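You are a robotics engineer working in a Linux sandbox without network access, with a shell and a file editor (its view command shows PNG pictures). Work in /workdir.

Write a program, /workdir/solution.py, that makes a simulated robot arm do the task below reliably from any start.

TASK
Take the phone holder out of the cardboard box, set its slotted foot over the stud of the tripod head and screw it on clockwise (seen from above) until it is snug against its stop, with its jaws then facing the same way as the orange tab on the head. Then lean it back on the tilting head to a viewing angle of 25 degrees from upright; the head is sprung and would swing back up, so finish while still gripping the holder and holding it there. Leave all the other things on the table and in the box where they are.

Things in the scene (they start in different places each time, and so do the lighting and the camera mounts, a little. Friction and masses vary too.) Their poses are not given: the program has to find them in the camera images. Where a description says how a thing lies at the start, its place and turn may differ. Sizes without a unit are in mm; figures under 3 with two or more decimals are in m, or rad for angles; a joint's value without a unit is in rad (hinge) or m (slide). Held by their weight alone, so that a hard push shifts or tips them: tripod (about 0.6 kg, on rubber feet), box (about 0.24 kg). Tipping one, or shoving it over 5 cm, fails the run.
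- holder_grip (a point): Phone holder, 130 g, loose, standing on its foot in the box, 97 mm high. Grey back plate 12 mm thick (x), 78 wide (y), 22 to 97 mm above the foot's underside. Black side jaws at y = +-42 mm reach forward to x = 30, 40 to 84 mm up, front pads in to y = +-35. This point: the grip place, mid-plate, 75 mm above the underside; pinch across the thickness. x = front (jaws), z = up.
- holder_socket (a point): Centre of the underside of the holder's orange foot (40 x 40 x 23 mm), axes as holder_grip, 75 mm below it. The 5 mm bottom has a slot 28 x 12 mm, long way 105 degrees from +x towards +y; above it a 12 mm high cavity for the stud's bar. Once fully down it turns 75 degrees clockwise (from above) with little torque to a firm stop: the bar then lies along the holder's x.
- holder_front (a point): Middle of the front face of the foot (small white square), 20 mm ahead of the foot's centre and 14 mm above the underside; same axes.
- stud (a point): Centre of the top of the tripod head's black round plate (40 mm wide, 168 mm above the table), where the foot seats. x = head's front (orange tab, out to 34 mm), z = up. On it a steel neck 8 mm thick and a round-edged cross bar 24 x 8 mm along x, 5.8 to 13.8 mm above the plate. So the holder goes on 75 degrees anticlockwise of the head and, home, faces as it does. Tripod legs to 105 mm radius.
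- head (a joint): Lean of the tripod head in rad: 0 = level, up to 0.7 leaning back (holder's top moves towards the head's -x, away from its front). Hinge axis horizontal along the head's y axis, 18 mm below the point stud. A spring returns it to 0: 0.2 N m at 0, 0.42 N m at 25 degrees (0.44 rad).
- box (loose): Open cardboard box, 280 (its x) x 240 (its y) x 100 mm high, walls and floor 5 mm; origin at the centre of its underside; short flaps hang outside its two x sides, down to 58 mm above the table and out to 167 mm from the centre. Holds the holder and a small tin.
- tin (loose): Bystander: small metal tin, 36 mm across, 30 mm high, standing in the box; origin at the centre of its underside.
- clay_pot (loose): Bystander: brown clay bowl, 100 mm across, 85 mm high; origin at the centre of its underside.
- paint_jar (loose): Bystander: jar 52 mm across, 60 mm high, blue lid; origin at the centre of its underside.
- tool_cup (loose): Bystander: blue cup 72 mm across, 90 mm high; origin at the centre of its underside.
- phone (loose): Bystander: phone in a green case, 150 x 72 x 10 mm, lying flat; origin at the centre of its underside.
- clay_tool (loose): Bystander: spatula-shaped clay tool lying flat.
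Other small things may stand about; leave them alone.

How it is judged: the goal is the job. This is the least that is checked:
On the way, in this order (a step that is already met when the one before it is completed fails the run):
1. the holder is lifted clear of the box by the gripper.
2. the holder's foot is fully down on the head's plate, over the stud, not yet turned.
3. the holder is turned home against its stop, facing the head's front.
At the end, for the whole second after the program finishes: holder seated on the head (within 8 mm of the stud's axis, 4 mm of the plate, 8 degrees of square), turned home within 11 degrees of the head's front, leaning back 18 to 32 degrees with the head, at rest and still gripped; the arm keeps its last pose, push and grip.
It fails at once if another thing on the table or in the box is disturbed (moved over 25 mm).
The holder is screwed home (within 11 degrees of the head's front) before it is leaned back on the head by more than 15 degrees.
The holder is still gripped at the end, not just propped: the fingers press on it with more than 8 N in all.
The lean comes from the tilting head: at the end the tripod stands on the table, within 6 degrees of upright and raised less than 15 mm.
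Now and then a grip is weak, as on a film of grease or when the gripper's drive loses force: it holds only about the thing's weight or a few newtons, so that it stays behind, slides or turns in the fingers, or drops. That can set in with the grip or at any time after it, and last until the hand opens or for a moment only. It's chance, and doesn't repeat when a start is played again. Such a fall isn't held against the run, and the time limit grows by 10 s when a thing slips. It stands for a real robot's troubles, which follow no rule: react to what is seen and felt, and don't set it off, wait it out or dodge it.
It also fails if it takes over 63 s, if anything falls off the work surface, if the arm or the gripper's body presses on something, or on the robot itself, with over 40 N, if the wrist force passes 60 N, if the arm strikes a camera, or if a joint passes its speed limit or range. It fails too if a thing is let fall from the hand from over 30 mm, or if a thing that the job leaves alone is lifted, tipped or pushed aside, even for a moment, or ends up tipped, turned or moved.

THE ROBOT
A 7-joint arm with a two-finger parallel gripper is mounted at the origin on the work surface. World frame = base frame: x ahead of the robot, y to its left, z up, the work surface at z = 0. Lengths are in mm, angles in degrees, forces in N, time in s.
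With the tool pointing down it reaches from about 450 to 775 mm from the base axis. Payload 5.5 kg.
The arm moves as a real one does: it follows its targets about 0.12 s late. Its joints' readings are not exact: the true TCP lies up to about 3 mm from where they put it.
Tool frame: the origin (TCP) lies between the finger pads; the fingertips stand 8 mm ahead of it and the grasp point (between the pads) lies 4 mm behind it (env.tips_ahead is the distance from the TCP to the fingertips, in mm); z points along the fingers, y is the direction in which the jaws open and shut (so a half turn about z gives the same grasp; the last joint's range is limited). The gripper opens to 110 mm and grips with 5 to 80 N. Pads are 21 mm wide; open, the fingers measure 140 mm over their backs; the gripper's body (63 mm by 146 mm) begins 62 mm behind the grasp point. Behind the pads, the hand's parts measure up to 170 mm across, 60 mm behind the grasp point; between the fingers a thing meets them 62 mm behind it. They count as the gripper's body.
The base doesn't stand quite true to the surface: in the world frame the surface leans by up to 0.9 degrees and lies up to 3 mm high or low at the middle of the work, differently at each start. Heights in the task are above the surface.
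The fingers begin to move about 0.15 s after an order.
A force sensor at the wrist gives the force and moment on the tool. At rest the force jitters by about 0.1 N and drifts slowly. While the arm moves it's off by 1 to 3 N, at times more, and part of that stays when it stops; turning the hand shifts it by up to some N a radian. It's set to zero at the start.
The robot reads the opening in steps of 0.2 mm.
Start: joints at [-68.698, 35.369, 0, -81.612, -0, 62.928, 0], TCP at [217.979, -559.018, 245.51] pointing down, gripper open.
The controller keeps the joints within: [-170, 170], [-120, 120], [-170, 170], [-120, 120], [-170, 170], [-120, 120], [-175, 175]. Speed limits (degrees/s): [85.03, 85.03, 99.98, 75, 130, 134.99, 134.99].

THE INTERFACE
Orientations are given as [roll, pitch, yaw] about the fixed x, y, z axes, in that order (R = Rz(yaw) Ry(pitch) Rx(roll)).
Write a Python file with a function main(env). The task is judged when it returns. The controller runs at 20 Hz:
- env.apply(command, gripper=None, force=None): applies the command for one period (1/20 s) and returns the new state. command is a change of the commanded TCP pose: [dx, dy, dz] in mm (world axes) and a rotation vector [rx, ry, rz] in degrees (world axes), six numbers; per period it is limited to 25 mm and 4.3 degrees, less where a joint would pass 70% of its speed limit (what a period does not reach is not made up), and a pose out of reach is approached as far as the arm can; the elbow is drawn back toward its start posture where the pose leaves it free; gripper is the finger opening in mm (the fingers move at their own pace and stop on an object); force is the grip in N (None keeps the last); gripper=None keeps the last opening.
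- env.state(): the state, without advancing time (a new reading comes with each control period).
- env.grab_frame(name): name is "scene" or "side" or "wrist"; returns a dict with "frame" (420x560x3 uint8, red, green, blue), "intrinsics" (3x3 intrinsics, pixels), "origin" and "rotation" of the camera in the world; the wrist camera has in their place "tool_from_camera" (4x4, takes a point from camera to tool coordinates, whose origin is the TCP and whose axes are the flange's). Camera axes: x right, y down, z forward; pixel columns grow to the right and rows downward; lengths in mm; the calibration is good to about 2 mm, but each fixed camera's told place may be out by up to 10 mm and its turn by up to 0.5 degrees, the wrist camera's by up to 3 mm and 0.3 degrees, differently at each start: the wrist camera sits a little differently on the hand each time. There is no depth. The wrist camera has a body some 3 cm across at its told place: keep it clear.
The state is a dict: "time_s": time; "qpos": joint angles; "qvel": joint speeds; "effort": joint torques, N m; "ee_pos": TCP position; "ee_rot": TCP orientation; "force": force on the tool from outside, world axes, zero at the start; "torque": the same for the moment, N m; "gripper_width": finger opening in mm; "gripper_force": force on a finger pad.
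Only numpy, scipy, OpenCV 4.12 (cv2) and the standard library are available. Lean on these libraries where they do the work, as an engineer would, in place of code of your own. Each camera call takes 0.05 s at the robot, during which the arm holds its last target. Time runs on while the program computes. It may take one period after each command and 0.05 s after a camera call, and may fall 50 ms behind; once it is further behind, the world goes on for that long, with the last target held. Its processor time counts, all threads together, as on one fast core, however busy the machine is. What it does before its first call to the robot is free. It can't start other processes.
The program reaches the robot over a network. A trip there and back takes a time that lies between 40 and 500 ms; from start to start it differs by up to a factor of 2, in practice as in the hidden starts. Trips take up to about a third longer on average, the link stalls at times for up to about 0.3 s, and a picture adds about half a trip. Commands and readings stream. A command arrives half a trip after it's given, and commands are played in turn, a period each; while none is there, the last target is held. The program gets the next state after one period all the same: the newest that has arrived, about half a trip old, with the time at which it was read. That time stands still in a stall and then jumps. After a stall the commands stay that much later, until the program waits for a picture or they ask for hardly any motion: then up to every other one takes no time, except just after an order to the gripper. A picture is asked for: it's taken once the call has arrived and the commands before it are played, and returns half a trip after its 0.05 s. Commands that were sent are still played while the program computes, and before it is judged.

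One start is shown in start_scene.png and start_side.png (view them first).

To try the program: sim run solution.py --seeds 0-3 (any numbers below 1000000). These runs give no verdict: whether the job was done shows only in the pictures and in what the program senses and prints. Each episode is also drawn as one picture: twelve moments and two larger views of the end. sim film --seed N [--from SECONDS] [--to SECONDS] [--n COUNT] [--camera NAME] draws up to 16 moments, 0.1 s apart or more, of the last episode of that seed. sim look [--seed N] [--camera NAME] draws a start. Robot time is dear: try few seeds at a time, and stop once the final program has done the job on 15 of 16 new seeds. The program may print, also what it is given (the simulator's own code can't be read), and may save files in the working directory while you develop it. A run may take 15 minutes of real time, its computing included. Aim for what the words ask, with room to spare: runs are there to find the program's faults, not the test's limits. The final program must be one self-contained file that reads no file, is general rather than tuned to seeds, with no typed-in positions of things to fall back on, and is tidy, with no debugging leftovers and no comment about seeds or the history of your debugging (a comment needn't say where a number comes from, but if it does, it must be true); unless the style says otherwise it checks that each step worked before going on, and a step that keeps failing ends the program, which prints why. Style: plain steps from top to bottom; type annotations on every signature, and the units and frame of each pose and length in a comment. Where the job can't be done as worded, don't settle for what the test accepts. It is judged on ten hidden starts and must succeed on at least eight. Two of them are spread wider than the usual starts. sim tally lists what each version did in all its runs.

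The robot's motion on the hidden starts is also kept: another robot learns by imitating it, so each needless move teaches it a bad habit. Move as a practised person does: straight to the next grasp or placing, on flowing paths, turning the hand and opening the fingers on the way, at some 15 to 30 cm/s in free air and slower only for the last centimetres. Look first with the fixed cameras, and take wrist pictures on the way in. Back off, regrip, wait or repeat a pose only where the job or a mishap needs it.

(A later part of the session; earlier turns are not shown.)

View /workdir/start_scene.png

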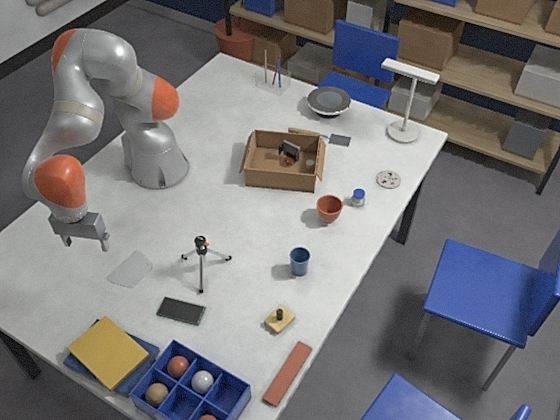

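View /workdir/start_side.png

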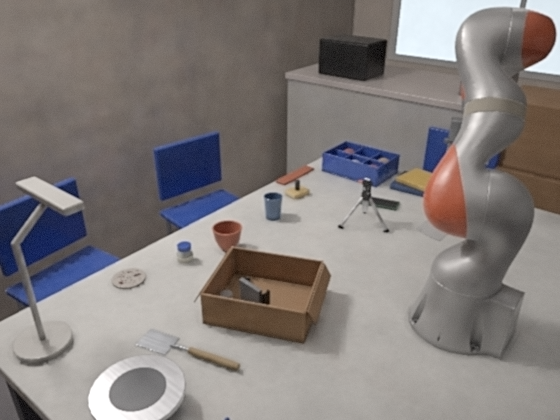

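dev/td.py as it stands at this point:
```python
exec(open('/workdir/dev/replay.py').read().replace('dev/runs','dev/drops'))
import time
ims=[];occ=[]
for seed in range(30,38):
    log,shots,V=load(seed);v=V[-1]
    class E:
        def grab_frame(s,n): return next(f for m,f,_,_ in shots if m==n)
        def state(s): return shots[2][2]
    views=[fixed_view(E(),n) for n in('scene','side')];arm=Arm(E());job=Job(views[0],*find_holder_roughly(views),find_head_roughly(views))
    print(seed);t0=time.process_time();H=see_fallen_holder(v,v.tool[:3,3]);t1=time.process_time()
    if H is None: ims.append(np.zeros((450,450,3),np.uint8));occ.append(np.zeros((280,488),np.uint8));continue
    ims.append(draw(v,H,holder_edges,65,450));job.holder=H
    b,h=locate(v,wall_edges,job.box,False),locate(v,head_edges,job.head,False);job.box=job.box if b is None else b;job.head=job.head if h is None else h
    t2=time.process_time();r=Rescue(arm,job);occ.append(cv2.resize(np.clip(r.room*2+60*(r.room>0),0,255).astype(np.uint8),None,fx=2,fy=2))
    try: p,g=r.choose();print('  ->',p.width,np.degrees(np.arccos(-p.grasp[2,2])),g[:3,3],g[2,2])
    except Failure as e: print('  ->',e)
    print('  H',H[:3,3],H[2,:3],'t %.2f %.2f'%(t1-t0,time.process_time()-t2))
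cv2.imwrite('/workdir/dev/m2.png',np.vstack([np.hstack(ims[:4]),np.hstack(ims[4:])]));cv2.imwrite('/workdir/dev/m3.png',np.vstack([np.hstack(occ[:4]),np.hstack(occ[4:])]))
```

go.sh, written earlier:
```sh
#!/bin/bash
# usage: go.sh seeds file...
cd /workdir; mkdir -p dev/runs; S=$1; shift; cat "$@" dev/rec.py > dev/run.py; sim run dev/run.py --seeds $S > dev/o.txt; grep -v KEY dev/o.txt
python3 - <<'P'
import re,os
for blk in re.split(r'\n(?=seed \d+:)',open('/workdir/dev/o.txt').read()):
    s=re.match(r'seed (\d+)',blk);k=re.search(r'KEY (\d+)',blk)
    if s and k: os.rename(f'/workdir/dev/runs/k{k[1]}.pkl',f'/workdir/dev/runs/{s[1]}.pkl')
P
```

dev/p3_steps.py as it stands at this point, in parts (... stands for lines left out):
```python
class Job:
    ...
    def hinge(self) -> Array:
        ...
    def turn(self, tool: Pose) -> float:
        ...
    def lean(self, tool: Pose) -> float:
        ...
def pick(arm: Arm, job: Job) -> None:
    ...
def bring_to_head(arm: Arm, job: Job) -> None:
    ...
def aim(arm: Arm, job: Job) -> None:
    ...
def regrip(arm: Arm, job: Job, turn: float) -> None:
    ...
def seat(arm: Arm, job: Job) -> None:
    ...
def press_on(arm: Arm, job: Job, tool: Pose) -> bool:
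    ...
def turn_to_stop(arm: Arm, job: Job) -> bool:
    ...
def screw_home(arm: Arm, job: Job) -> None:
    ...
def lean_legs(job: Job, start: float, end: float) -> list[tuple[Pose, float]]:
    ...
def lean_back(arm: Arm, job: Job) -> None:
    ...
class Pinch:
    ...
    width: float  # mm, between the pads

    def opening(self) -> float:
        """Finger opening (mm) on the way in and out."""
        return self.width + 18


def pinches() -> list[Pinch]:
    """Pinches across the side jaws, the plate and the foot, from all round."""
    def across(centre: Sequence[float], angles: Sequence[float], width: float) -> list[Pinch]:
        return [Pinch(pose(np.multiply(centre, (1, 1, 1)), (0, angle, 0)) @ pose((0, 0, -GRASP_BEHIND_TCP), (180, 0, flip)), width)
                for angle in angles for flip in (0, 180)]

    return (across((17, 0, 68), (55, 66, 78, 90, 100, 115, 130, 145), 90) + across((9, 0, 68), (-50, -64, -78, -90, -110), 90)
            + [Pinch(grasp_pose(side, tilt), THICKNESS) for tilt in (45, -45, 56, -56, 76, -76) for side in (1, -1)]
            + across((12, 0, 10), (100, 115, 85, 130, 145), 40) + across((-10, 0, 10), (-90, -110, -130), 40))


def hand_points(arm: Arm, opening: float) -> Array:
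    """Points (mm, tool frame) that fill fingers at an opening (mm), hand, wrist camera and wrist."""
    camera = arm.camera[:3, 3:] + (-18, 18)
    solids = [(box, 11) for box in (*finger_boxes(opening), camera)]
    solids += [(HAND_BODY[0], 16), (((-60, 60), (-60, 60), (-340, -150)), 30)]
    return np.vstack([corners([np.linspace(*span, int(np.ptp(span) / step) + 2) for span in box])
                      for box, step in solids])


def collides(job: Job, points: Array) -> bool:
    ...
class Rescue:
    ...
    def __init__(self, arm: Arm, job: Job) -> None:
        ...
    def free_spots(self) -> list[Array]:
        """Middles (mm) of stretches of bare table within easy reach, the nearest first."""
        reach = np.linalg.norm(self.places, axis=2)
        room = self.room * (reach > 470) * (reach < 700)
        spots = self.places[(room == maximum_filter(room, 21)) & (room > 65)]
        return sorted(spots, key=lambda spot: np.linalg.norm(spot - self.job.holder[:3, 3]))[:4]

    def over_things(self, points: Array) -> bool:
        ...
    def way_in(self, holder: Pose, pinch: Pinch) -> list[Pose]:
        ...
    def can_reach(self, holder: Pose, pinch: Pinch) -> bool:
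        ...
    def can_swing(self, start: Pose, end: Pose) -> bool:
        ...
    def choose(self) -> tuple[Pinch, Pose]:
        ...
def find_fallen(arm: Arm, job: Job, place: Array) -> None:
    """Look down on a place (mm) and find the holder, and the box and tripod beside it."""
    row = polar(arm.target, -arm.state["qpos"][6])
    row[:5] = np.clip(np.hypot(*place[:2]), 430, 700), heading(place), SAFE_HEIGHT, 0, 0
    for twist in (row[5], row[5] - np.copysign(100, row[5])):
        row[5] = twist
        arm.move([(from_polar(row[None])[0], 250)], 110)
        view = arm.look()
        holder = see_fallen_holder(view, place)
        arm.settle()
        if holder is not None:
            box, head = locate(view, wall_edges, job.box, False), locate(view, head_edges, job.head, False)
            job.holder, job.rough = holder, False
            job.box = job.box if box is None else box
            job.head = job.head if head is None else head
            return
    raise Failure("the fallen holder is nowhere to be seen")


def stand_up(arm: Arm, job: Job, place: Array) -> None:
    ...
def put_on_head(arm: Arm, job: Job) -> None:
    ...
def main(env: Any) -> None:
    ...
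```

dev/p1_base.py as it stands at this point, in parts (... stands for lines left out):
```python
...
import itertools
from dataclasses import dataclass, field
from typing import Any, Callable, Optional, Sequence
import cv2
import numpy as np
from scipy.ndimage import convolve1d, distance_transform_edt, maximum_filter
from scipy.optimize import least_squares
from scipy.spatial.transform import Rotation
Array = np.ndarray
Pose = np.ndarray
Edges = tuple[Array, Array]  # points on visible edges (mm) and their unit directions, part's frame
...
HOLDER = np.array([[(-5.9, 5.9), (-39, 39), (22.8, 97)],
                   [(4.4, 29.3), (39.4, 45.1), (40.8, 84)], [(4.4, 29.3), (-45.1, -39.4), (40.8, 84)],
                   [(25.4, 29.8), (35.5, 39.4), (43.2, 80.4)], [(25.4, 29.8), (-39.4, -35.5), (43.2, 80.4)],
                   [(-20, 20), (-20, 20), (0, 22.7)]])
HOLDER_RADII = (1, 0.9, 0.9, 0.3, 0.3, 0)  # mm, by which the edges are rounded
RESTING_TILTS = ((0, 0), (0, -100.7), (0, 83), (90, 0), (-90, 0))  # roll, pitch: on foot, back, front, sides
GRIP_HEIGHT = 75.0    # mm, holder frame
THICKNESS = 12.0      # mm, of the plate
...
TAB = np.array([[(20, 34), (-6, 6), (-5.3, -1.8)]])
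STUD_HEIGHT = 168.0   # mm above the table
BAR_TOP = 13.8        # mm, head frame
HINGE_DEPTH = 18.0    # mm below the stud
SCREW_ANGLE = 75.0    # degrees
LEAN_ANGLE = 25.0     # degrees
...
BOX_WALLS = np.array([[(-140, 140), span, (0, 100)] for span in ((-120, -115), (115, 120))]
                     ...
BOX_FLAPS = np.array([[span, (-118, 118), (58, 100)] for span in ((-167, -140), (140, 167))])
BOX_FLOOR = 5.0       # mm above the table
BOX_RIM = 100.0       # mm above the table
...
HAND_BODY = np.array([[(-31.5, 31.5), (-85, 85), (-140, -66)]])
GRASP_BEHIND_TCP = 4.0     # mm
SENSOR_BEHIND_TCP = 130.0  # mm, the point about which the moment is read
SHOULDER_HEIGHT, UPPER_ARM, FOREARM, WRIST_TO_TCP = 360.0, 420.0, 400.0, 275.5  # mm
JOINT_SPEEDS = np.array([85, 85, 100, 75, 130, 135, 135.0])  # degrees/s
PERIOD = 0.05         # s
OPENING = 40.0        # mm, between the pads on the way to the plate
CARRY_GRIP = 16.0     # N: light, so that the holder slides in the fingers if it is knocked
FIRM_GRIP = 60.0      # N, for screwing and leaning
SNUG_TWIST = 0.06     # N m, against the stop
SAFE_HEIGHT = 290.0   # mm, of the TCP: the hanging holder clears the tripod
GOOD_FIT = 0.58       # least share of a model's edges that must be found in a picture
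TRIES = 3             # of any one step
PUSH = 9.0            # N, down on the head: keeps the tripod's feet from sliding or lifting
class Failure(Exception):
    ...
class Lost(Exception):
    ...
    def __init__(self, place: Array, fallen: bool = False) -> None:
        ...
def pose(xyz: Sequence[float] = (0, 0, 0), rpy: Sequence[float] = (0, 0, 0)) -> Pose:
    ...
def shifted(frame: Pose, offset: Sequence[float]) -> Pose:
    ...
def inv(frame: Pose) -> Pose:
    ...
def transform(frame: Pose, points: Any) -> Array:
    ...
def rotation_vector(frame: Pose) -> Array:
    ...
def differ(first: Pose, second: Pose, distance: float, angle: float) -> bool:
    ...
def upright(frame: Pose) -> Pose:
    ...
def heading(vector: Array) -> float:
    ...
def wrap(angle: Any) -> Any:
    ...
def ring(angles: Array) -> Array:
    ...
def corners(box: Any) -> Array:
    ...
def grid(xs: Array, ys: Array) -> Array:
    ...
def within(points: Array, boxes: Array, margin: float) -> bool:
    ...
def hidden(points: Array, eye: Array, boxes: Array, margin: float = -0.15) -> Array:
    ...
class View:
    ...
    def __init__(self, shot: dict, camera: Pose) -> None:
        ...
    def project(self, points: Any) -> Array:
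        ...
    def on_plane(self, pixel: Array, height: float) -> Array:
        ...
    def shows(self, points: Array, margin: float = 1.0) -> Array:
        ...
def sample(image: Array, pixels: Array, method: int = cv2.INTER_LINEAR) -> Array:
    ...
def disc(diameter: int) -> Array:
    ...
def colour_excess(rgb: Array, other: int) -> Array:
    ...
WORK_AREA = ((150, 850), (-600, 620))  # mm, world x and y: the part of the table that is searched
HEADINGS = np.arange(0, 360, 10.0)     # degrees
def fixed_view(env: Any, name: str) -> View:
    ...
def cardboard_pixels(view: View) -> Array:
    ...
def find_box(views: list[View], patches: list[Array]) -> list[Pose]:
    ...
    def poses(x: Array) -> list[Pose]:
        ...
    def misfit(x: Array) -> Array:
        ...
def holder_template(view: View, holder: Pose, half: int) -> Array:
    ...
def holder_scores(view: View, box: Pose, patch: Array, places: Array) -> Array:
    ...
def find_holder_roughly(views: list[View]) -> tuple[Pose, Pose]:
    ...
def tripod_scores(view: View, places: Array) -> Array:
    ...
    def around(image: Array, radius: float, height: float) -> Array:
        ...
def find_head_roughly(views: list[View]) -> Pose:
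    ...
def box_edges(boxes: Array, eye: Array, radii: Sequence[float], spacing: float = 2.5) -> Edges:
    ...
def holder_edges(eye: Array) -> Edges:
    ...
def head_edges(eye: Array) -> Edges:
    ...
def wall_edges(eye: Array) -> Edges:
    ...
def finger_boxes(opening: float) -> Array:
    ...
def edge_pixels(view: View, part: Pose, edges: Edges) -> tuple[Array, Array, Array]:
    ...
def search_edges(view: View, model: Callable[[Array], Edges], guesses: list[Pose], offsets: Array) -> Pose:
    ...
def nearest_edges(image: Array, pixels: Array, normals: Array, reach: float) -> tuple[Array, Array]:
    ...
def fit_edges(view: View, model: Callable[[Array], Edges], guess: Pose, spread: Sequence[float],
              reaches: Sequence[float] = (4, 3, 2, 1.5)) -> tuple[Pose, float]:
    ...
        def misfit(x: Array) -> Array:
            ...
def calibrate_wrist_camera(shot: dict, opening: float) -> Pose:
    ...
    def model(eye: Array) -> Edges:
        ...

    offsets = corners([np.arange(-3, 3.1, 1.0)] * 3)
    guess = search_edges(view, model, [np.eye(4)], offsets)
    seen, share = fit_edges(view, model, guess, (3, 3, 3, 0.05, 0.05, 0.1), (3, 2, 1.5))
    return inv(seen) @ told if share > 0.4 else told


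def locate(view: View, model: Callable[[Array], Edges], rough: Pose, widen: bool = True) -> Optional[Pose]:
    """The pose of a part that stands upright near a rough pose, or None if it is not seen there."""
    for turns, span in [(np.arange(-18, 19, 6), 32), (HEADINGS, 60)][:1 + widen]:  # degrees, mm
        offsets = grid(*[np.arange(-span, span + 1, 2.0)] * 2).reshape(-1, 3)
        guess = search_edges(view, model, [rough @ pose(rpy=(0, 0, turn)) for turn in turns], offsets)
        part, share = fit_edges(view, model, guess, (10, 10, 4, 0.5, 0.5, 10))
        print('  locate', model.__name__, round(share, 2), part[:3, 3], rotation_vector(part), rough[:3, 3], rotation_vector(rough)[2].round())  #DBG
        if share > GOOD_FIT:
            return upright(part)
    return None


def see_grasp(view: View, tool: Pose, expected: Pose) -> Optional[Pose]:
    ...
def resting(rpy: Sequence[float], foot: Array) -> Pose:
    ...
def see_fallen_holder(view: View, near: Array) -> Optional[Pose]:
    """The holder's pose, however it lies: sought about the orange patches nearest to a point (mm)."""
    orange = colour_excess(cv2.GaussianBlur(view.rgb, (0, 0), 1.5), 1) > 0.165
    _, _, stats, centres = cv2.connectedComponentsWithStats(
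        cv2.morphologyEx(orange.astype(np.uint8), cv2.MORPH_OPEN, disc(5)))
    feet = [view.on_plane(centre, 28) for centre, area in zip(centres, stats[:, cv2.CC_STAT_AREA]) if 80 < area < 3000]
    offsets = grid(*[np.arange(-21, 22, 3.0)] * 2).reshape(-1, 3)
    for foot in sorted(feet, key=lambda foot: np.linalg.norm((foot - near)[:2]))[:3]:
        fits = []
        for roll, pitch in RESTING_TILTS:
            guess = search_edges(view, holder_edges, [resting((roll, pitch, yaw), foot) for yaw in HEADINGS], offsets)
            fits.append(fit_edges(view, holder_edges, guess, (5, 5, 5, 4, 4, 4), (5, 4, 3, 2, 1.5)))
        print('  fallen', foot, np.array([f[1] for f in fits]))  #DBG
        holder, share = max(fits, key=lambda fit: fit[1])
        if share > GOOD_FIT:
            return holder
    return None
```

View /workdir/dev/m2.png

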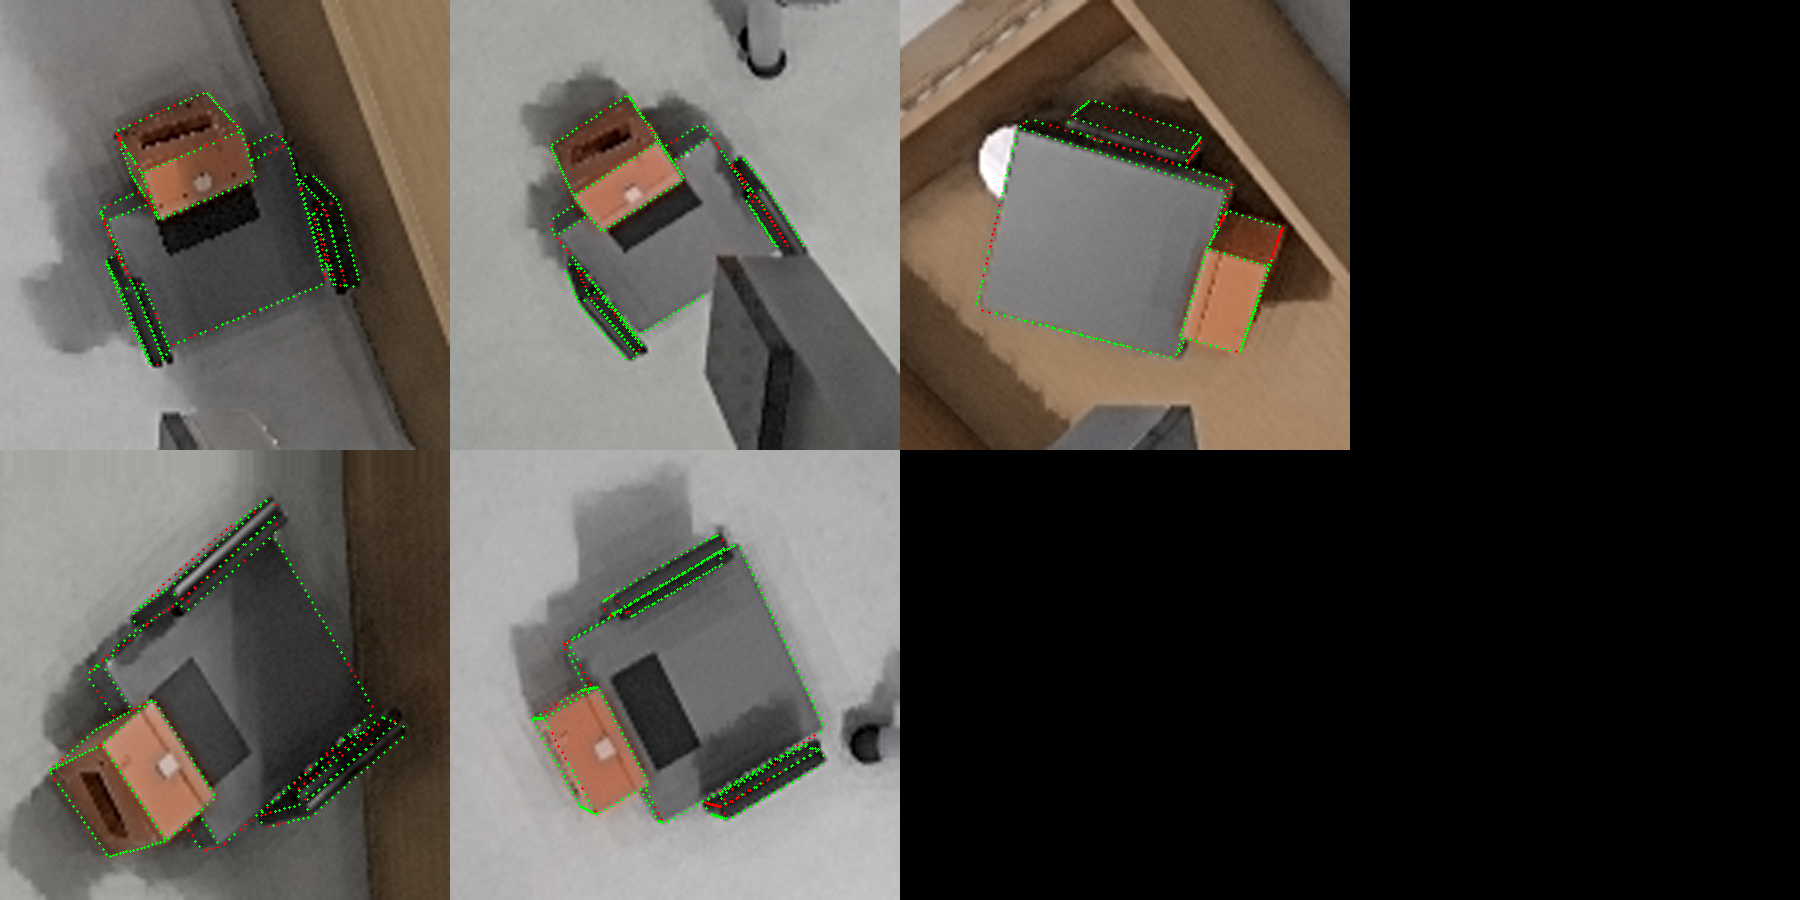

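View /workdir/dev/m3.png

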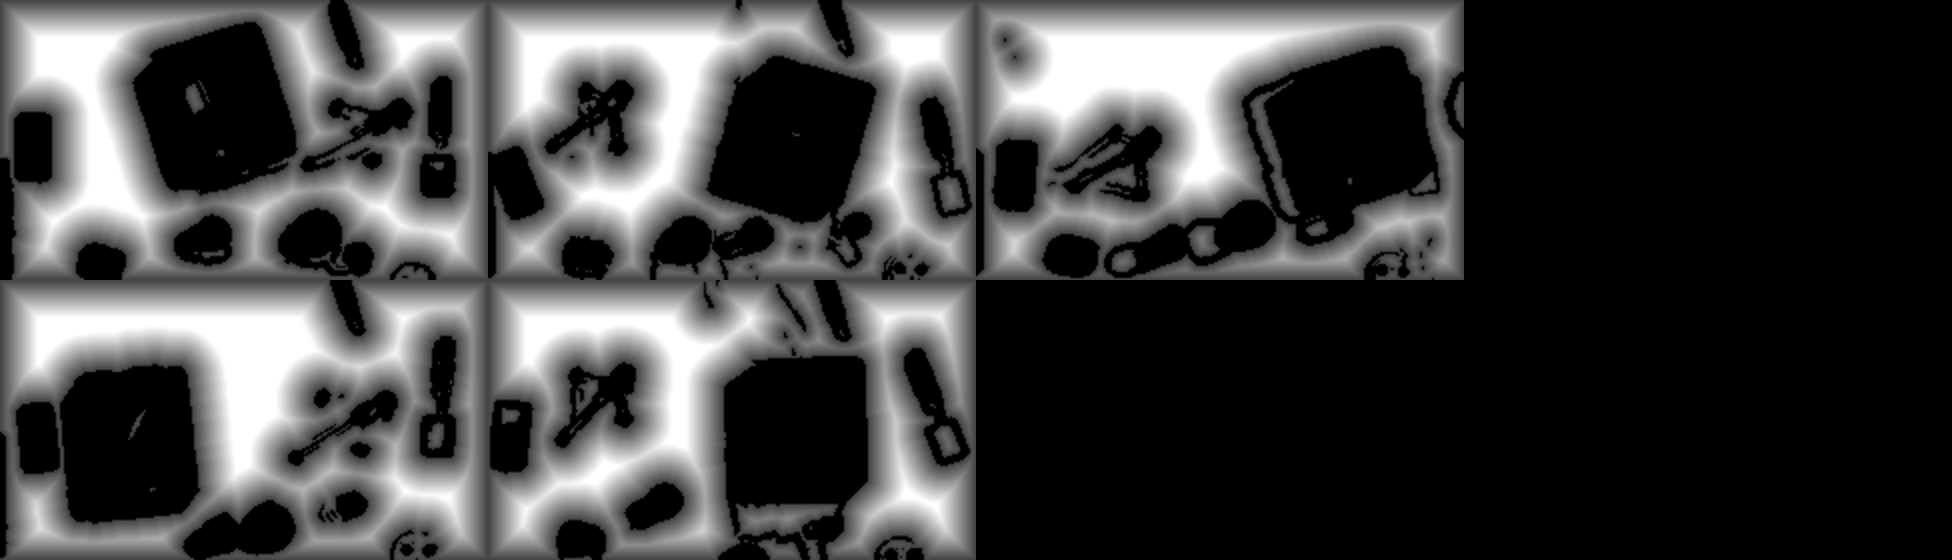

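```bash
cd /workdir; python3 - <<'E'
def rep(a,b):
    global s
    assert s.count(a)==1,(a,s.count(a)); s=s.replace(a,b)
s=open('dev/p3_steps.py').read()
a=s.index('def pinches(');b=s.index('def hand_points')
s=s[:a]+'''def pinches() -> list[Pinch]:
    """Pinches from all round, those first with which the holder can be stood up."""
    def family(centre: Sequence[float], width: float, pitches: Sequence[float],
               yaws: Sequence[float] = (0,), spin: float = 0) -> list[Pinch]:
        """About a point (mm, holder frame); the hand is spun, pitched, then yawed (degrees) from straight above."""
        return [Pinch(pose(centre, (0, pitch, yaw)) @ pose((0, 0, -GRASP_BEHIND_TCP), (180, 0, spin + flip)), width)
                for pitch in pitches for yaw in yaws for flip in (0, 180)]

    jaws = family((17, 0, 68), 90, (55, 66, 78, 90, 100, 115, 130)) + family((9, 0, 68), 90, (-50, -64, -78, -90, -110))
    plate = [Pinch(grasp_pose(side, tilt), THICKNESS) for tilt in (45, -45, 56, -56, 76, -76) for side in (1, -1)]
    foot_sides = family((14, 0, 8), 40, (100, 115, 85, 130, 145)) + family((-14, 0, 8), 40, (-90, -110, -130))
    foot_ends = [pinch for sign in (1, -1) for pinch in family((23 * sign, 0, 11.4), 23, (90 * sign,), (0, 20, -20), 90)]
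    return jaws + plate + foot_sides + foot_ends


'''+s[b:]
rep('''        room = self.room * (reach > 470) * (reach < 700)
        spots = self.places[(room == maximum_filter(room, 21)) & (room > 65)]
        return sorted(spots, key=lambda spot: np.linalg.norm(spot - self.job.holder[:3, 3]))[:4]
''','''        room = (self.room - np.abs(reach - 570) / 20) * (reach > 470) * (reach < 700) * (self.places[..., 0] > 380)
        spots = self.places[(room == maximum_filter(room, 21)) & (room > 60)]
        return sorted(spots, key=lambda spot: np.linalg.norm(spot - self.job.holder[:3, 3]))[:4]
''')
open('dev/p3_steps.py','w').write(s)
s=open('dev/p1_base.py').read()
rep('''    orange = colour_excess(cv2.GaussianBlur(view.rgb, (0, 0), 1.5), 1) > 0.165
''','''    red = colour_excess(cv2.GaussianBlur(view.rgb, (0, 0), 1.5), 1)
    orange = (red > 0.11) & (cv2.morphologyEx(red, cv2.MORPH_TOPHAT, np.ones((61, 61), np.uint8)) > 0.05)
''')
rep("        if share > GOOD_FIT:\n            return holder","        if share > 0.67:  # among so many poses, a wrong one can fit fairly well\n            return holder")
open('dev/p1_base.py','w').write(s)
E
OMP_NUM_THREADS=1 python3 dev/td.py
```

```text
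30
  fallen [508.02 296.34  28.  ] [0.36 0.21 0.29 0.37 0.41]
  fallen [423.44  70.11  28.  ] [0.64 0.81 0.64 0.41 0.49]
  locate wall_edges 0.54 [428.46 -98.46  -0.9 ] [-0.4  -0.02 18.48] [ 441.71 -103.31    0.  ] 18.0
  locate head_edges 0.89 [492.29 248.69 165.84] [-0.36 -0.32  3.34] [502.5 245.  168. ] 0.0
  usable [] [[675.0, 45.0], [635.0, 285.0], [610.0, -335.0]]
  -> the fallen holder lies where the hand cannot take hold of it
  H [433.13  71.91  17.67] [ 0.98 -0.01 -0.21] t 2.33 0.02
31
  fallen [ 386.75 -280.33   28.  ] [0.44 0.65 0.59 0.5  0.39]
  fallen [ 471.92 -390.56   28.  ] [0.37 0.26 0.35 0.37 0.33]
  fallen [ 766.8  -176.41   28.  ] [0.36 0.32 0.31 0.36 0.33]
32
  fallen [612.3  245.79  28.  ] [0.37 0.49 0.54 0.33 0.3 ]
  fallen [566.08 253.46  28.  ] [0.32 0.44 0.8  0.35 0.47]
  locate wall_edges 0.87 [517.39 292.59   2.26] [ 0.27 -0.31 16.47] [510.8  289.12   0.  ] 17.0
  locate head_edges 0.0 [ 580.  -262.5  168. ] [  0.   0. -28.] [ 580.  -262.5  168. ] -10.0
  usable [(23, 90), (23, 90)] [[555.0, -25.0], [385.0, -385.0]]
  -> 23 90.0 [506.82 -33.84  25.34] 0.20059126501152208
  H [557.3  252.29  25.34] [-0.98  0.    0.2 ] t 2.22 0.05
33
  fallen [419.43  59.34  28.  ] [0.47 0.74 0.65 0.37 0.38]
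  locate wall_edges 0.88 [484.4  261.56   1.78] [ 0.08  0.06 16.39] [478.34 266.45   0.  ] 18.0
  locate head_edges 0.86 [ 423.47 -109.97  170.59] [  0.11   0.02 -15.95] [ 412.5 -100.   168. ] -10.0
  usable [(90, 115), (90, 115), (40, 100), (40, 100), (40, 85), (23, 90), (23, 90), (23, 90), (23, 90)] [[570.0, 20.0], [590.0, -70.0], [385.0, -330.0], [495.0, -335.0]]
  -> 90 115.0 [550.96  64.69  29.29] -0.2370893637767712
  H [413.92  69.86  29.29] [ 0.97  0.03 -0.24] t 1.07 0.10
34
  fallen [619.51 -86.23  28.  ] [0.41 0.76 0.59 0.4  0.34]
  locate wall_edges 0.59 [ 593.99 -298.85   -0.32] [ 0.01 -0.03  5.03] [ 584.   -307.62    0.  ] 6.0
  locate head_edges 0.87 [550.57 215.12 166.56] [-0.35 -0.04  6.04] [535. 215. 168.] 10.0
  usable [(40, 100), (40, 100), (40, 115), (40, 115), (40, 130), (40, 130), (40, 145), (40, 145)] [[470.0, 25.0], [625.0, 225.0], [385.0, -490.0]]
  -> 40 100.0 [445.56  67.55  21.94] -0.1919403592338031
  H [614.65 -78.53  21.94] [ 0.98  0.   -0.19] t 1.07 0.09
35
  fallen [ 545.51 -147.19   28.  ] [0.48 0.88 0.52 0.45 0.38]
  locate wall_edges 0.61 [554.49 138.18   2.59] [-0.42 -0.13  1.46] [546.94 133.08   0.  ] 2.0
  locate head_edges 0.8 [ 477.54 -343.21  165.95] [ 0.42 -0.27 18.68] [ 475.  -337.5  168. ] 20.0
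  usable [(90, 90), (90, 90), (90, 100), (90, 100), (90, 115), (90, 115), (90, 130), (90, 130), (40, 100), (40, 100), (40, 115), (40, 115), (40, 85), (40, 85), (40, 130), (40, 145), (23, 90), (23, 90), (23, 90), (23, 90), (23, 90), (23, 90)] [[540.0, -130.0], [620.0, -310.0], [385.0, -475.0], [505.0, 420.0]]
  -> 90 89.99999999999999 [519.93 -85.16  22.34] -0.1856099341862847
  H [ 544.21 -133.46   22.34] [ 0.98  0.01 -0.19] t 1.16 0.22
36
  fallen [467.24 -61.71  28.  ] [0.4  0.71 0.47 0.42 0.4 ]
  locate wall_edges 0.54 [ 468.32 -278.08   -0.66] [ -0.07   0.04 -16.82] [ 479.48 -282.7     0.  ] -18.0
  locate head_edges 0.0 [397.5 222.5 168. ] [  0.   0. -18.] [397.5 222.5 168. ] 0.0
  usable [(90, 115), (90, 115), (90, 130), (90, 130), (40, 100), (40, 100), (40, 115), (40, 115), (40, 85), (40, 85), (40, 130), (40, 130), (40, 145), (40, 145)] [[535.0, 40.0], [580.0, 225.0], [595.0, 325.0], [410.0, 410.0]]
  -> 90 115.0 [543.74  88.4   26.84] -0.18030735123085734
  H [471.25 -49.45  26.84] [ 0.98 -0.01 -0.18] t 1.18 0.16
37
  fallen [ 453.95 -158.17   28.  ] [0.37 0.4  0.45 0.43 0.31]
  fallen [566.7  -63.26  28.  ] [0.35 0.74 0.57 0.45 0.55]
  locate wall_edges 0.97 [514.46 107.65   0.46] [-0.61 -0.4  -4.87] [519.41 101.66   0.  ] -6.0
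  locate head_edges 0.92 [ 456.87 -151.05  170.45] [-0.18 -0.14  7.61] [ 465.  -157.5  168. ] 10.0
  usable [(90, 66), (90, 66), (90, 78), (90, 78), (90, 90), (90, 90), (23, 90)] [[655.0, -245.0], [590.0, -375.0], [385.0, -395.0], [400.0, 395.0]]
  -> 90 65.99999999999999 [ 655. -245.    0.] 0.9999999999999999
  H [556.92 -53.56  21.74] [ 0.99 -0.02 -0.17] t 2.33 0.07
```

```bash
cd /workdir; python3 - <<'E'
def rep(a,b):
    global s
    assert s.count(a)==1,(a,s.count(a)); s=s.replace(a,b)
s=open('dev/p1_base.py').read()
a=s.index('    offsets = grid(*[np.arange(-21');
s=s[:a]+'''    wide, fine = (grid(*[np.linspace(-span, span, 21)] * 2).reshape(-1, 3) for span in (30, 8))  # mm
    for foot in sorted(feet, key=lambda foot: np.linalg.norm((foot - near)[:2]))[:4]:
        fits = []
        for roll, pitch in RESTING_TILTS:
            guess = search_edges(view, holder_edges, [resting((roll, pitch, yaw), foot) for yaw in HEADINGS], wide)
            place = guess[:3, 3]
            turned = [pose(place, (0, 0, turn)) @ shifted(guess, -place) for turn in range(-8, 9, 2)]
            fits.append(fit_edges(view, holder_edges, search_edges(view, holder_edges, turned, fine), (3,) * 6))
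        print('  fallen', foot, np.array([f[1] for f in fits]))  #DBG
        holder, share = max(fits, key=lambda fit: fit[1])
        if share > 0.67:  # among so many poses, a wrong one can fit fairly well
            return holder
    return None
'''
rep('''rough: Pose, widen: bool = True) -> Optional[Pose]:
    """The pose of a part that stands upright near a rough pose, or None if it is not seen there."""''','''rough: Pose, widen: bool = True,
           least_share: float = GOOD_FIT) -> Optional[Pose]:
    """The pose of a part that stands upright near a rough pose, or None if it is not seen there.

    With widen, a failed search is repeated further out and through a full turn.
    """''')
rep("        if share > GOOD_FIT:\n            return upright","        if share > least_share:\n            return upright")
open('dev/p1_base.py','w').write(s)
s=open('dev/p3_steps.py').read()
rep("            box, head = locate(view, wall_edges, job.box, False), locate(view, head_edges, job.head, False)\n","            box = locate(view, wall_edges, job.box, widen=False, least_share=0.45)\n            head = locate(view, head_edges, job.head, widen=False)\n")
open('dev/p3_steps.py','w').write(s)
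E
OMP_NUM_THREADS=1 python3 dev/td.py | grep -E "^[0-9]|fallen|H "; dev/go.sh 31,34,36,37 dev/p1_base.py dev/p2_arm.py dev/p3_steps.py dev/hook_drop.py
```

```text
30
  fallen [508.02 296.34  28.  ] [0.36 0.25 0.35 0.4  0.39]
  fallen [423.44  70.11  28.  ] [0.58 0.83 0.69 0.46 0.47]
  -> the fallen holder lies where the hand cannot take hold of it
  H [433.43  72.12  18.6 ] [ 0.98 -0.01 -0.21] t 3.07 0.02
31
  fallen [ 386.75 -280.33   28.  ] [0.47 0.83 0.54 0.49 0.4 ]
  H [ 395.39 -279.97   21.69] [ 0.98  0.02 -0.21] t 1.60 0.06
32
  fallen [612.3  245.79  28.  ] [0.36 0.46 0.53 0.33 0.42]
  fallen [566.08 253.46  28.  ] [0.36 0.32 0.76 0.33 0.41]
  H [557.32 251.94  25.9 ] [-0.98  0.01  0.2 ] t 3.03 0.05
33
  fallen [419.43  59.34  28.  ] [0.46 0.72 0.56 0.38 0.37]
  H [413.78  70.05  27.46] [ 0.97  0.03 -0.22] t 1.41 0.11
34
  fallen [619.51 -86.23  28.  ] [0.4  0.74 0.59 0.39 0.29]
  H [614.61 -78.26  22.62] [ 0.98  0.01 -0.19] t 1.57 0.09
35
  fallen [ 545.51 -147.19   28.  ] [0.47 0.88 0.57 0.57 0.33]
  H [ 544.19 -133.48   22.4 ] [ 0.98  0.02 -0.19] t 1.48 0.22
36
  fallen [467.24 -61.71  28.  ] [0.38 0.72 0.51 0.45 0.38]
  H [471.2  -49.47  26.62] [ 0.98 -0.01 -0.18] t 1.55 0.15
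37
  fallen [ 453.95 -158.17   28.  ] [0.34 0.39 0.32 0.46 0.28]
  fallen [566.7  -63.26  28.  ] [0.36 0.71 0.76 0.4  0.5 ]
  -> the fallen holder lies where the hand cannot take hold of it
  H [561.61 -55.84  21.88] [-0.99  0.11  0.07] t 2.99 0.03
seed 31: stopped at 49.43 s: the force at the wrist passed 60 N (49.43 s, 4.78 s of it while the program computed)
  peaks (forces smoothed over 0.04 s; joint_speed as a share of its limit): {'wrist_N': 60.4, 'joint_speed': 0.7}
  printed:
      plan 1 0.0 0.75
      locate holder_edges 0.86 [554.38  96.48   6.73] [  0.21  -0.67 -20.98] [547.6   91.56   5.  ] -10.0
      DROP at 372
    The holder is not in the hand: looking for it.
      fallen [ 390.61 -298.23   28.  ] [0.51 0.91 0.72 0.44 0.45]
      locate wall_edges 0.98 [540.8  110.39  -1.68] [ -0.04  -0.24 -17.75] [534.17 114.58   0.  ] -19.0
      locate head_edges 0.68 [ 476.98 -359.68  164.47] [ 0.15 -0.02 -2.55] [ 480.43 -356.07  168.  ] 0.0
      usable [(90, 100), (90, 100), (90, 115)] [[460.0, -140.0], [385.0, -490.0], [580.0, -160.0], [650.0, -250.0]]
      rescue 90 100.0 [485.56 -98.32  21.79] -0.2094584254119299 12.0083
      fallen [ 479.32 -108.91   28.  ] [0.34 0.74 0.71 0.39 0.32]
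      locate wall_edges 0.61 [544.03 116.6   -3.73] [  0.07  -0.05 -17.69] [540.8  110.39  -1.68] -18.0
      locate head_edges 0.0 [ 476.98 -359.68  164.47] [  0.     0.   -20.55] [ 476.98 -359.68  164.47] -3.0
      usable [(90, 55), (90, 55), (90, 66), (90, 66), (90, 78), (90, 78), (90, 90), (90, 90), (90, 100), (90, 100), (90, 115), (90, 115), (90, 130), (90, 130), (40, 100), (40, 100), (40, 115), (40, 115), (40, 85), (40, 85), (40, 130), (23, 90), (23, 90)] [[460.0, -140.0], [580.0, -160.0], [650.0, -250.0], [385.0, -490.0]]
      rescue 90 55.00000000000001 [ 650. -250.    0.] 1.0 27.65
      plan -1 0.0 40.125
      locate holder_edges 0.81 [ 652.61 -253.15    0.79] [ -0.53  -0.33 119.06] [ 650. -250.    0.] 120.0
      grasp 0.82 [0.41 0.66 1.54] [-0.42 -0.16  0.03]
      locate head_edges 0.89 [ 478.2  -358.77  162.94] [ 0.3  -0.09 -1.59] [ 476.98 -359.68  164.47] -3.0
      contact 4.392053356396957 48.15 [-1.83 -1.76  7.8 ]
seed 34: ran (63.29 s, 8.72 s of it while the program computed)
  peaks (forces smoothed over 0.04 s; joint_speed as a share of its limit): {'wrist_N': 31.72, 'joint_speed': 0.6}
  printed:
      plan 1 0.0 0.7333
      locate holder_edges 0.76 [ 560.75 -303.55    2.57] [-0.05  0.22 64.57] [ 551.76 -306.92    5.  ] 60.0
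      DROP at 363
    The holder is not in the hand: looking for it.
      fallen [605.41 -93.78  28.  ] [0.59 0.64 0.59 0.46 0.37]
      fallen [790.26  37.71  28.  ] [0.6  0.53 0.54 0.5  0.56]
      fallen [543.35 347.29  28.  ] [0.   0.3  0.13 0.42 0.37]
      fallen [605.88 -89.94  28.  ] [0.55 0.83 0.72 0.53 0.45]
      locate wall_edges 0.0 [ 591.19 -304.92    0.  ] [  0.     0.   -12.12] [ 591.19 -304.92    0.  ] 6.0
      locate head_edges 0.0 [542.19 217.7  168.  ] [ 0.  0. -8.] [542.19 217.7  168.  ] 10.0
      usable [(90, 115), (90, 115), (90, 130), (90, 130), (40, 100), (40, 100), (40, 115), (40, 115), (40, 85), (40, 85), (40, 130), (40, 130), (40, 145), (40, 145)] [[470.0, 25.0], [625.0, 225.0], [385.0, -490.0]]
      rescue 90 115.0 [460.27  73.13  22.61] -0.18814265877701059 18.0833
      fallen [462.39  61.07  28.  ] [0.32 0.78 0.58 0.26 0.28]
      locate wall_edges 0.0 [ 591.19 -304.92    0.  ] [  0.     0.   -12.12] [ 591.19 -304.92    0.  ] 6.0
      locate head_edges 0.47 [546.09 183.55 168.08] [ 0.02  0.01 23.47] [542.19 217.7  168.  ] 10.0
      usable [(90, 55), (90, 66), (90, 66), (90, 78), (90, 78), (90, 90), (90, 90), (90, 100), (90, 100), (90, 115), (90, 115), (90, 130), (90, 130), (40, 100), (40, 100), (40, 115), (40, 115), (40, 85), (40, 85), (23, 90), (23, 90), (23, 90)] [[470.0, 25.0], [625.0, 225.0], [385.0, -490.0]]
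      rescue 90 55.00000000000001 [470.  25.   0.] 1.0 33.4167
      plan 1 0.0 48.1417
      locate holder_edges 0.82 [474.76  21.16  -1.65] [  0.19  -0.3  119.71] [470.  25.   0.] 120.0
      grasp 0.77 [0.02 0.23 1.04] [-0.2  -0.04 -0.3 ]
      locate head_edges 0.96 [550.02 214.66 166.27] [-0.16 -0.16  5.7 ] [542.19 217.7  168.  ] 10.0
      contact 2.1841518541253038 56.5583 [-0.57 -0.7   6.65]
      stop -4.854709049962748 -7.411428571428563 0.10441991714804999 59.4583
      grasp 0.71 [-0.19 -1.12  3.7 ] [ 0.22 -0.46 -0.03]
      end 1.3297393196806695 15.810843538853378 [  38.19   21.45  -14.05 -111.77   -7.95   23.92  124.12]
    Done: the holder is screwed home and held leaning back by 25 degrees.
seed 36: ran (55.6 s, 4.64 s of it while the program computed)
  peaks (forces smoothed over 0.04 s; joint_speed as a share of its limit): {'wrist_N': 29.16, 'joint_speed': 0.67}
  printed:
      plan 1 0.0 0.7083
      locate holder_edges 0.81 [ 472.84 -330.73    9.14] [-0.52  0.76 35.39] [ 472.48 -330.86    5.  ] 30.0
      DROP at 323
    The holder is not in the hand: looking for it.
      fallen [494.56 -71.28  28.  ] [0.31 0.68 0.58 0.48 0.49]
      locate wall_edges 0.67 [ 473.19 -278.03   -0.41] [ -0.08   0.   -17.25] [ 479.77 -282.6     0.  ] -18.0
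      locate head_edges 0.0 [397.79 222.6  168.  ] [  0.   0. -18.] [397.79 222.6  168.  ] 0.0
      usable [(90, 115), (90, 115), (90, 130), (90, 130), (40, 100), (40, 100), (40, 115), (40, 115), (40, 85), (40, 85), (40, 130), (40, 130), (40, 145), (40, 145)] [[535.0, 40.0], [580.0, 225.0], [595.0, 325.0], [410.0, 410.0]]
      rescue 90 115.0 [547.79  87.64  26.22] -0.16392854935145418 10.4333
      fallen [546.09  75.73  28.  ] [0.49 0.78 0.69 0.29 0.3 ]
      locate wall_edges 0.0 [ 473.19 -278.03   -0.41] [  0.     0.   -35.25] [ 473.19 -278.03   -0.41] -17.0
      locate head_edges 0.7 [394.03 223.87 166.47] [-0.07 -0.19 -4.06] [397.79 222.6  168.  ] 0.0
      usable [(90, 55), (90, 66), (90, 66), (90, 78), (90, 78), (90, 90), (90, 90), (90, 100), (90, 100), (90, 115), (90, 115), (90, 130), (90, 130), (40, 100), (40, 100), (40, 115), (40, 115), (40, 85), (40, 85), (40, 130), (40, 130), (40, 145), (40, 145), (23, 90), (23, 90)] [[535.0, 40.0], [580.0, 225.0], [595.0, 325.0], [410.0, 410.0]]
      rescue 90 55.00000000000001 [535.  40.   0.] 0.9999999999999999 23.9
      plan 1 0.0 38.2
      locate holder_edges 0.8 [536.46  38.8    2.82] [ 0.13  0.08 79.42] [535.  40.   0.] 80.0
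      grasp 0.74 [0.07 0.51 0.66] [ 0.03 -0.04 -0.04]
      locate head_edges 0.97 [395.2  219.45 169.12] [ 0.13 -0.07 -3.88] [394.03 223.87 166.47] -4.0
      contact 3.6301010918837164 46.75 [0.52 0.56 3.81]
      stop -4.7399190233587944 -7.06857142857138 0.14456706415390386 49.6167
    The elbow cannot bend enough for the lean: shifting the grip to a tilt of -76 degrees.
      grasp 0.8 [ 0.03  0.48 -0.45] [0.01 0.   0.26]
      end 1.032918709194405 11.80560862591389 [ 68.13  55.16 -24.15 -84.04 -23.78 104.53 169.71]
    Done: the holder is screwed home and held leaning back by 25 degrees.
seed 37: ran (58.09 s, 7.69 s of it while the program computed)
  peaks (forces smoothed over 0.04 s; joint_speed as a share of its limit): {'wrist_N': 37.44, 'joint_speed': 0.61}
  printed:
      plan 1 16.0 0.6667
      locate holder_edges 0.86 [516.76 121.64   3.55] [-0.94  0.36 60.22] [529.82 124.72   5.  ] 60.0
      DROP at 251
    The holder is not in the hand: looking for it.
      fallen [ 446.97 -182.61   28.  ] [0.31 0.25 0.4  0.35 0.32]
      fallen [362.97  96.4   28.  ] [0.15 0.35 0.29 0.31 0.36]
      fallen [665.21 -64.46  28.  ] [0.34 0.44 0.76 0.   0.  ]
      locate wall_edges 0.92 [516.75 107.68   4.36] [-0.56 -0.23 -4.86] [508.96  99.2    0.  ] -6.0
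      locate head_edges 0.77 [ 458.24 -149.06  171.63] [-0.13 -0.    7.84] [ 454.54 -159.97  168.  ] 10.0
      usable [(23, 90), (23, 90), (23, 90), (23, 90)] [[655.0, -245.0], [590.0, -375.0], [385.0, -395.0], [400.0, 395.0]]
      rescue 23 90.0 [ 704.71 -239.65   28.68] 0.00738074599381688 14.225
      fallen [ 693.22 -242.78   28.  ] [0.38 0.57 0.76 0.38 0.47]
      locate wall_edges 0.0 [516.75 107.68   4.36] [  0.     0.   -22.86] [516.75 107.68   4.36] -5.0
      locate head_edges 0.76 [ 456.98 -147.71  169.66] [ 0.06 -0.15  6.95] [ 458.24 -149.06  171.63] 8.0
      usable [(90, 50), (90, 50), (90, 64), (90, 64), (90, 78), (90, 78), (90, 90), (90, 90), (40, 90), (40, 90), (23, 90), (23, 90), (23, 90), (23, 90)] [[655.0, -245.0], [590.0, -375.0], [385.0, -395.0], [400.0, 395.0]]
      rescue 90 50.00000000000001 [ 655. -245.    0.] 1.0 27.8583
      plan 1 0.0 41.0083
      locate holder_edges 0.82 [ 654.23 -249.96    2.87] [-0.78  0.25 60.56] [ 655. -245.    0.] 60.0
      grasp 0.86 [0.06 0.56 0.86] [-0.68 -0.04 -0.44]
      locate head_edges 0.84 [ 457.32 -150.23  170.34] [-0.03 -0.1   6.52] [ 456.98 -147.71  169.66] 7.0
      contact 0.14808481966838372 50.0833 [-0.38 -1.52  6.51]
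      stop -4.2807605151759205 -7.068571428571432 -0.03758963910152602 52.9417
    The elbow cannot bend enough for the lean: shifting the grip to a tilt of 22 degrees.
      grasp 0.83 [-0.07 -0.42 -0.14] [-0.78  0.07 -0.11]
      end 1.1755115928413886 18.864235019665845 [ -48.99   19.96    9.72 -117.72   43.32   49.55   14.87]
    Done: the holder is screwed home and held leaning back by 25 degrees.
seed 31 drawn, picture: /workdir/pics/film_55_31.png
seed 34 drawn, picture: /workdir/pics/film_55_34.png
seed 36 drawn, picture: /workdir/pics/film_55_36.png
seed 37 drawn, picture: /workdir/pics/film_55_37.png
4 run
```

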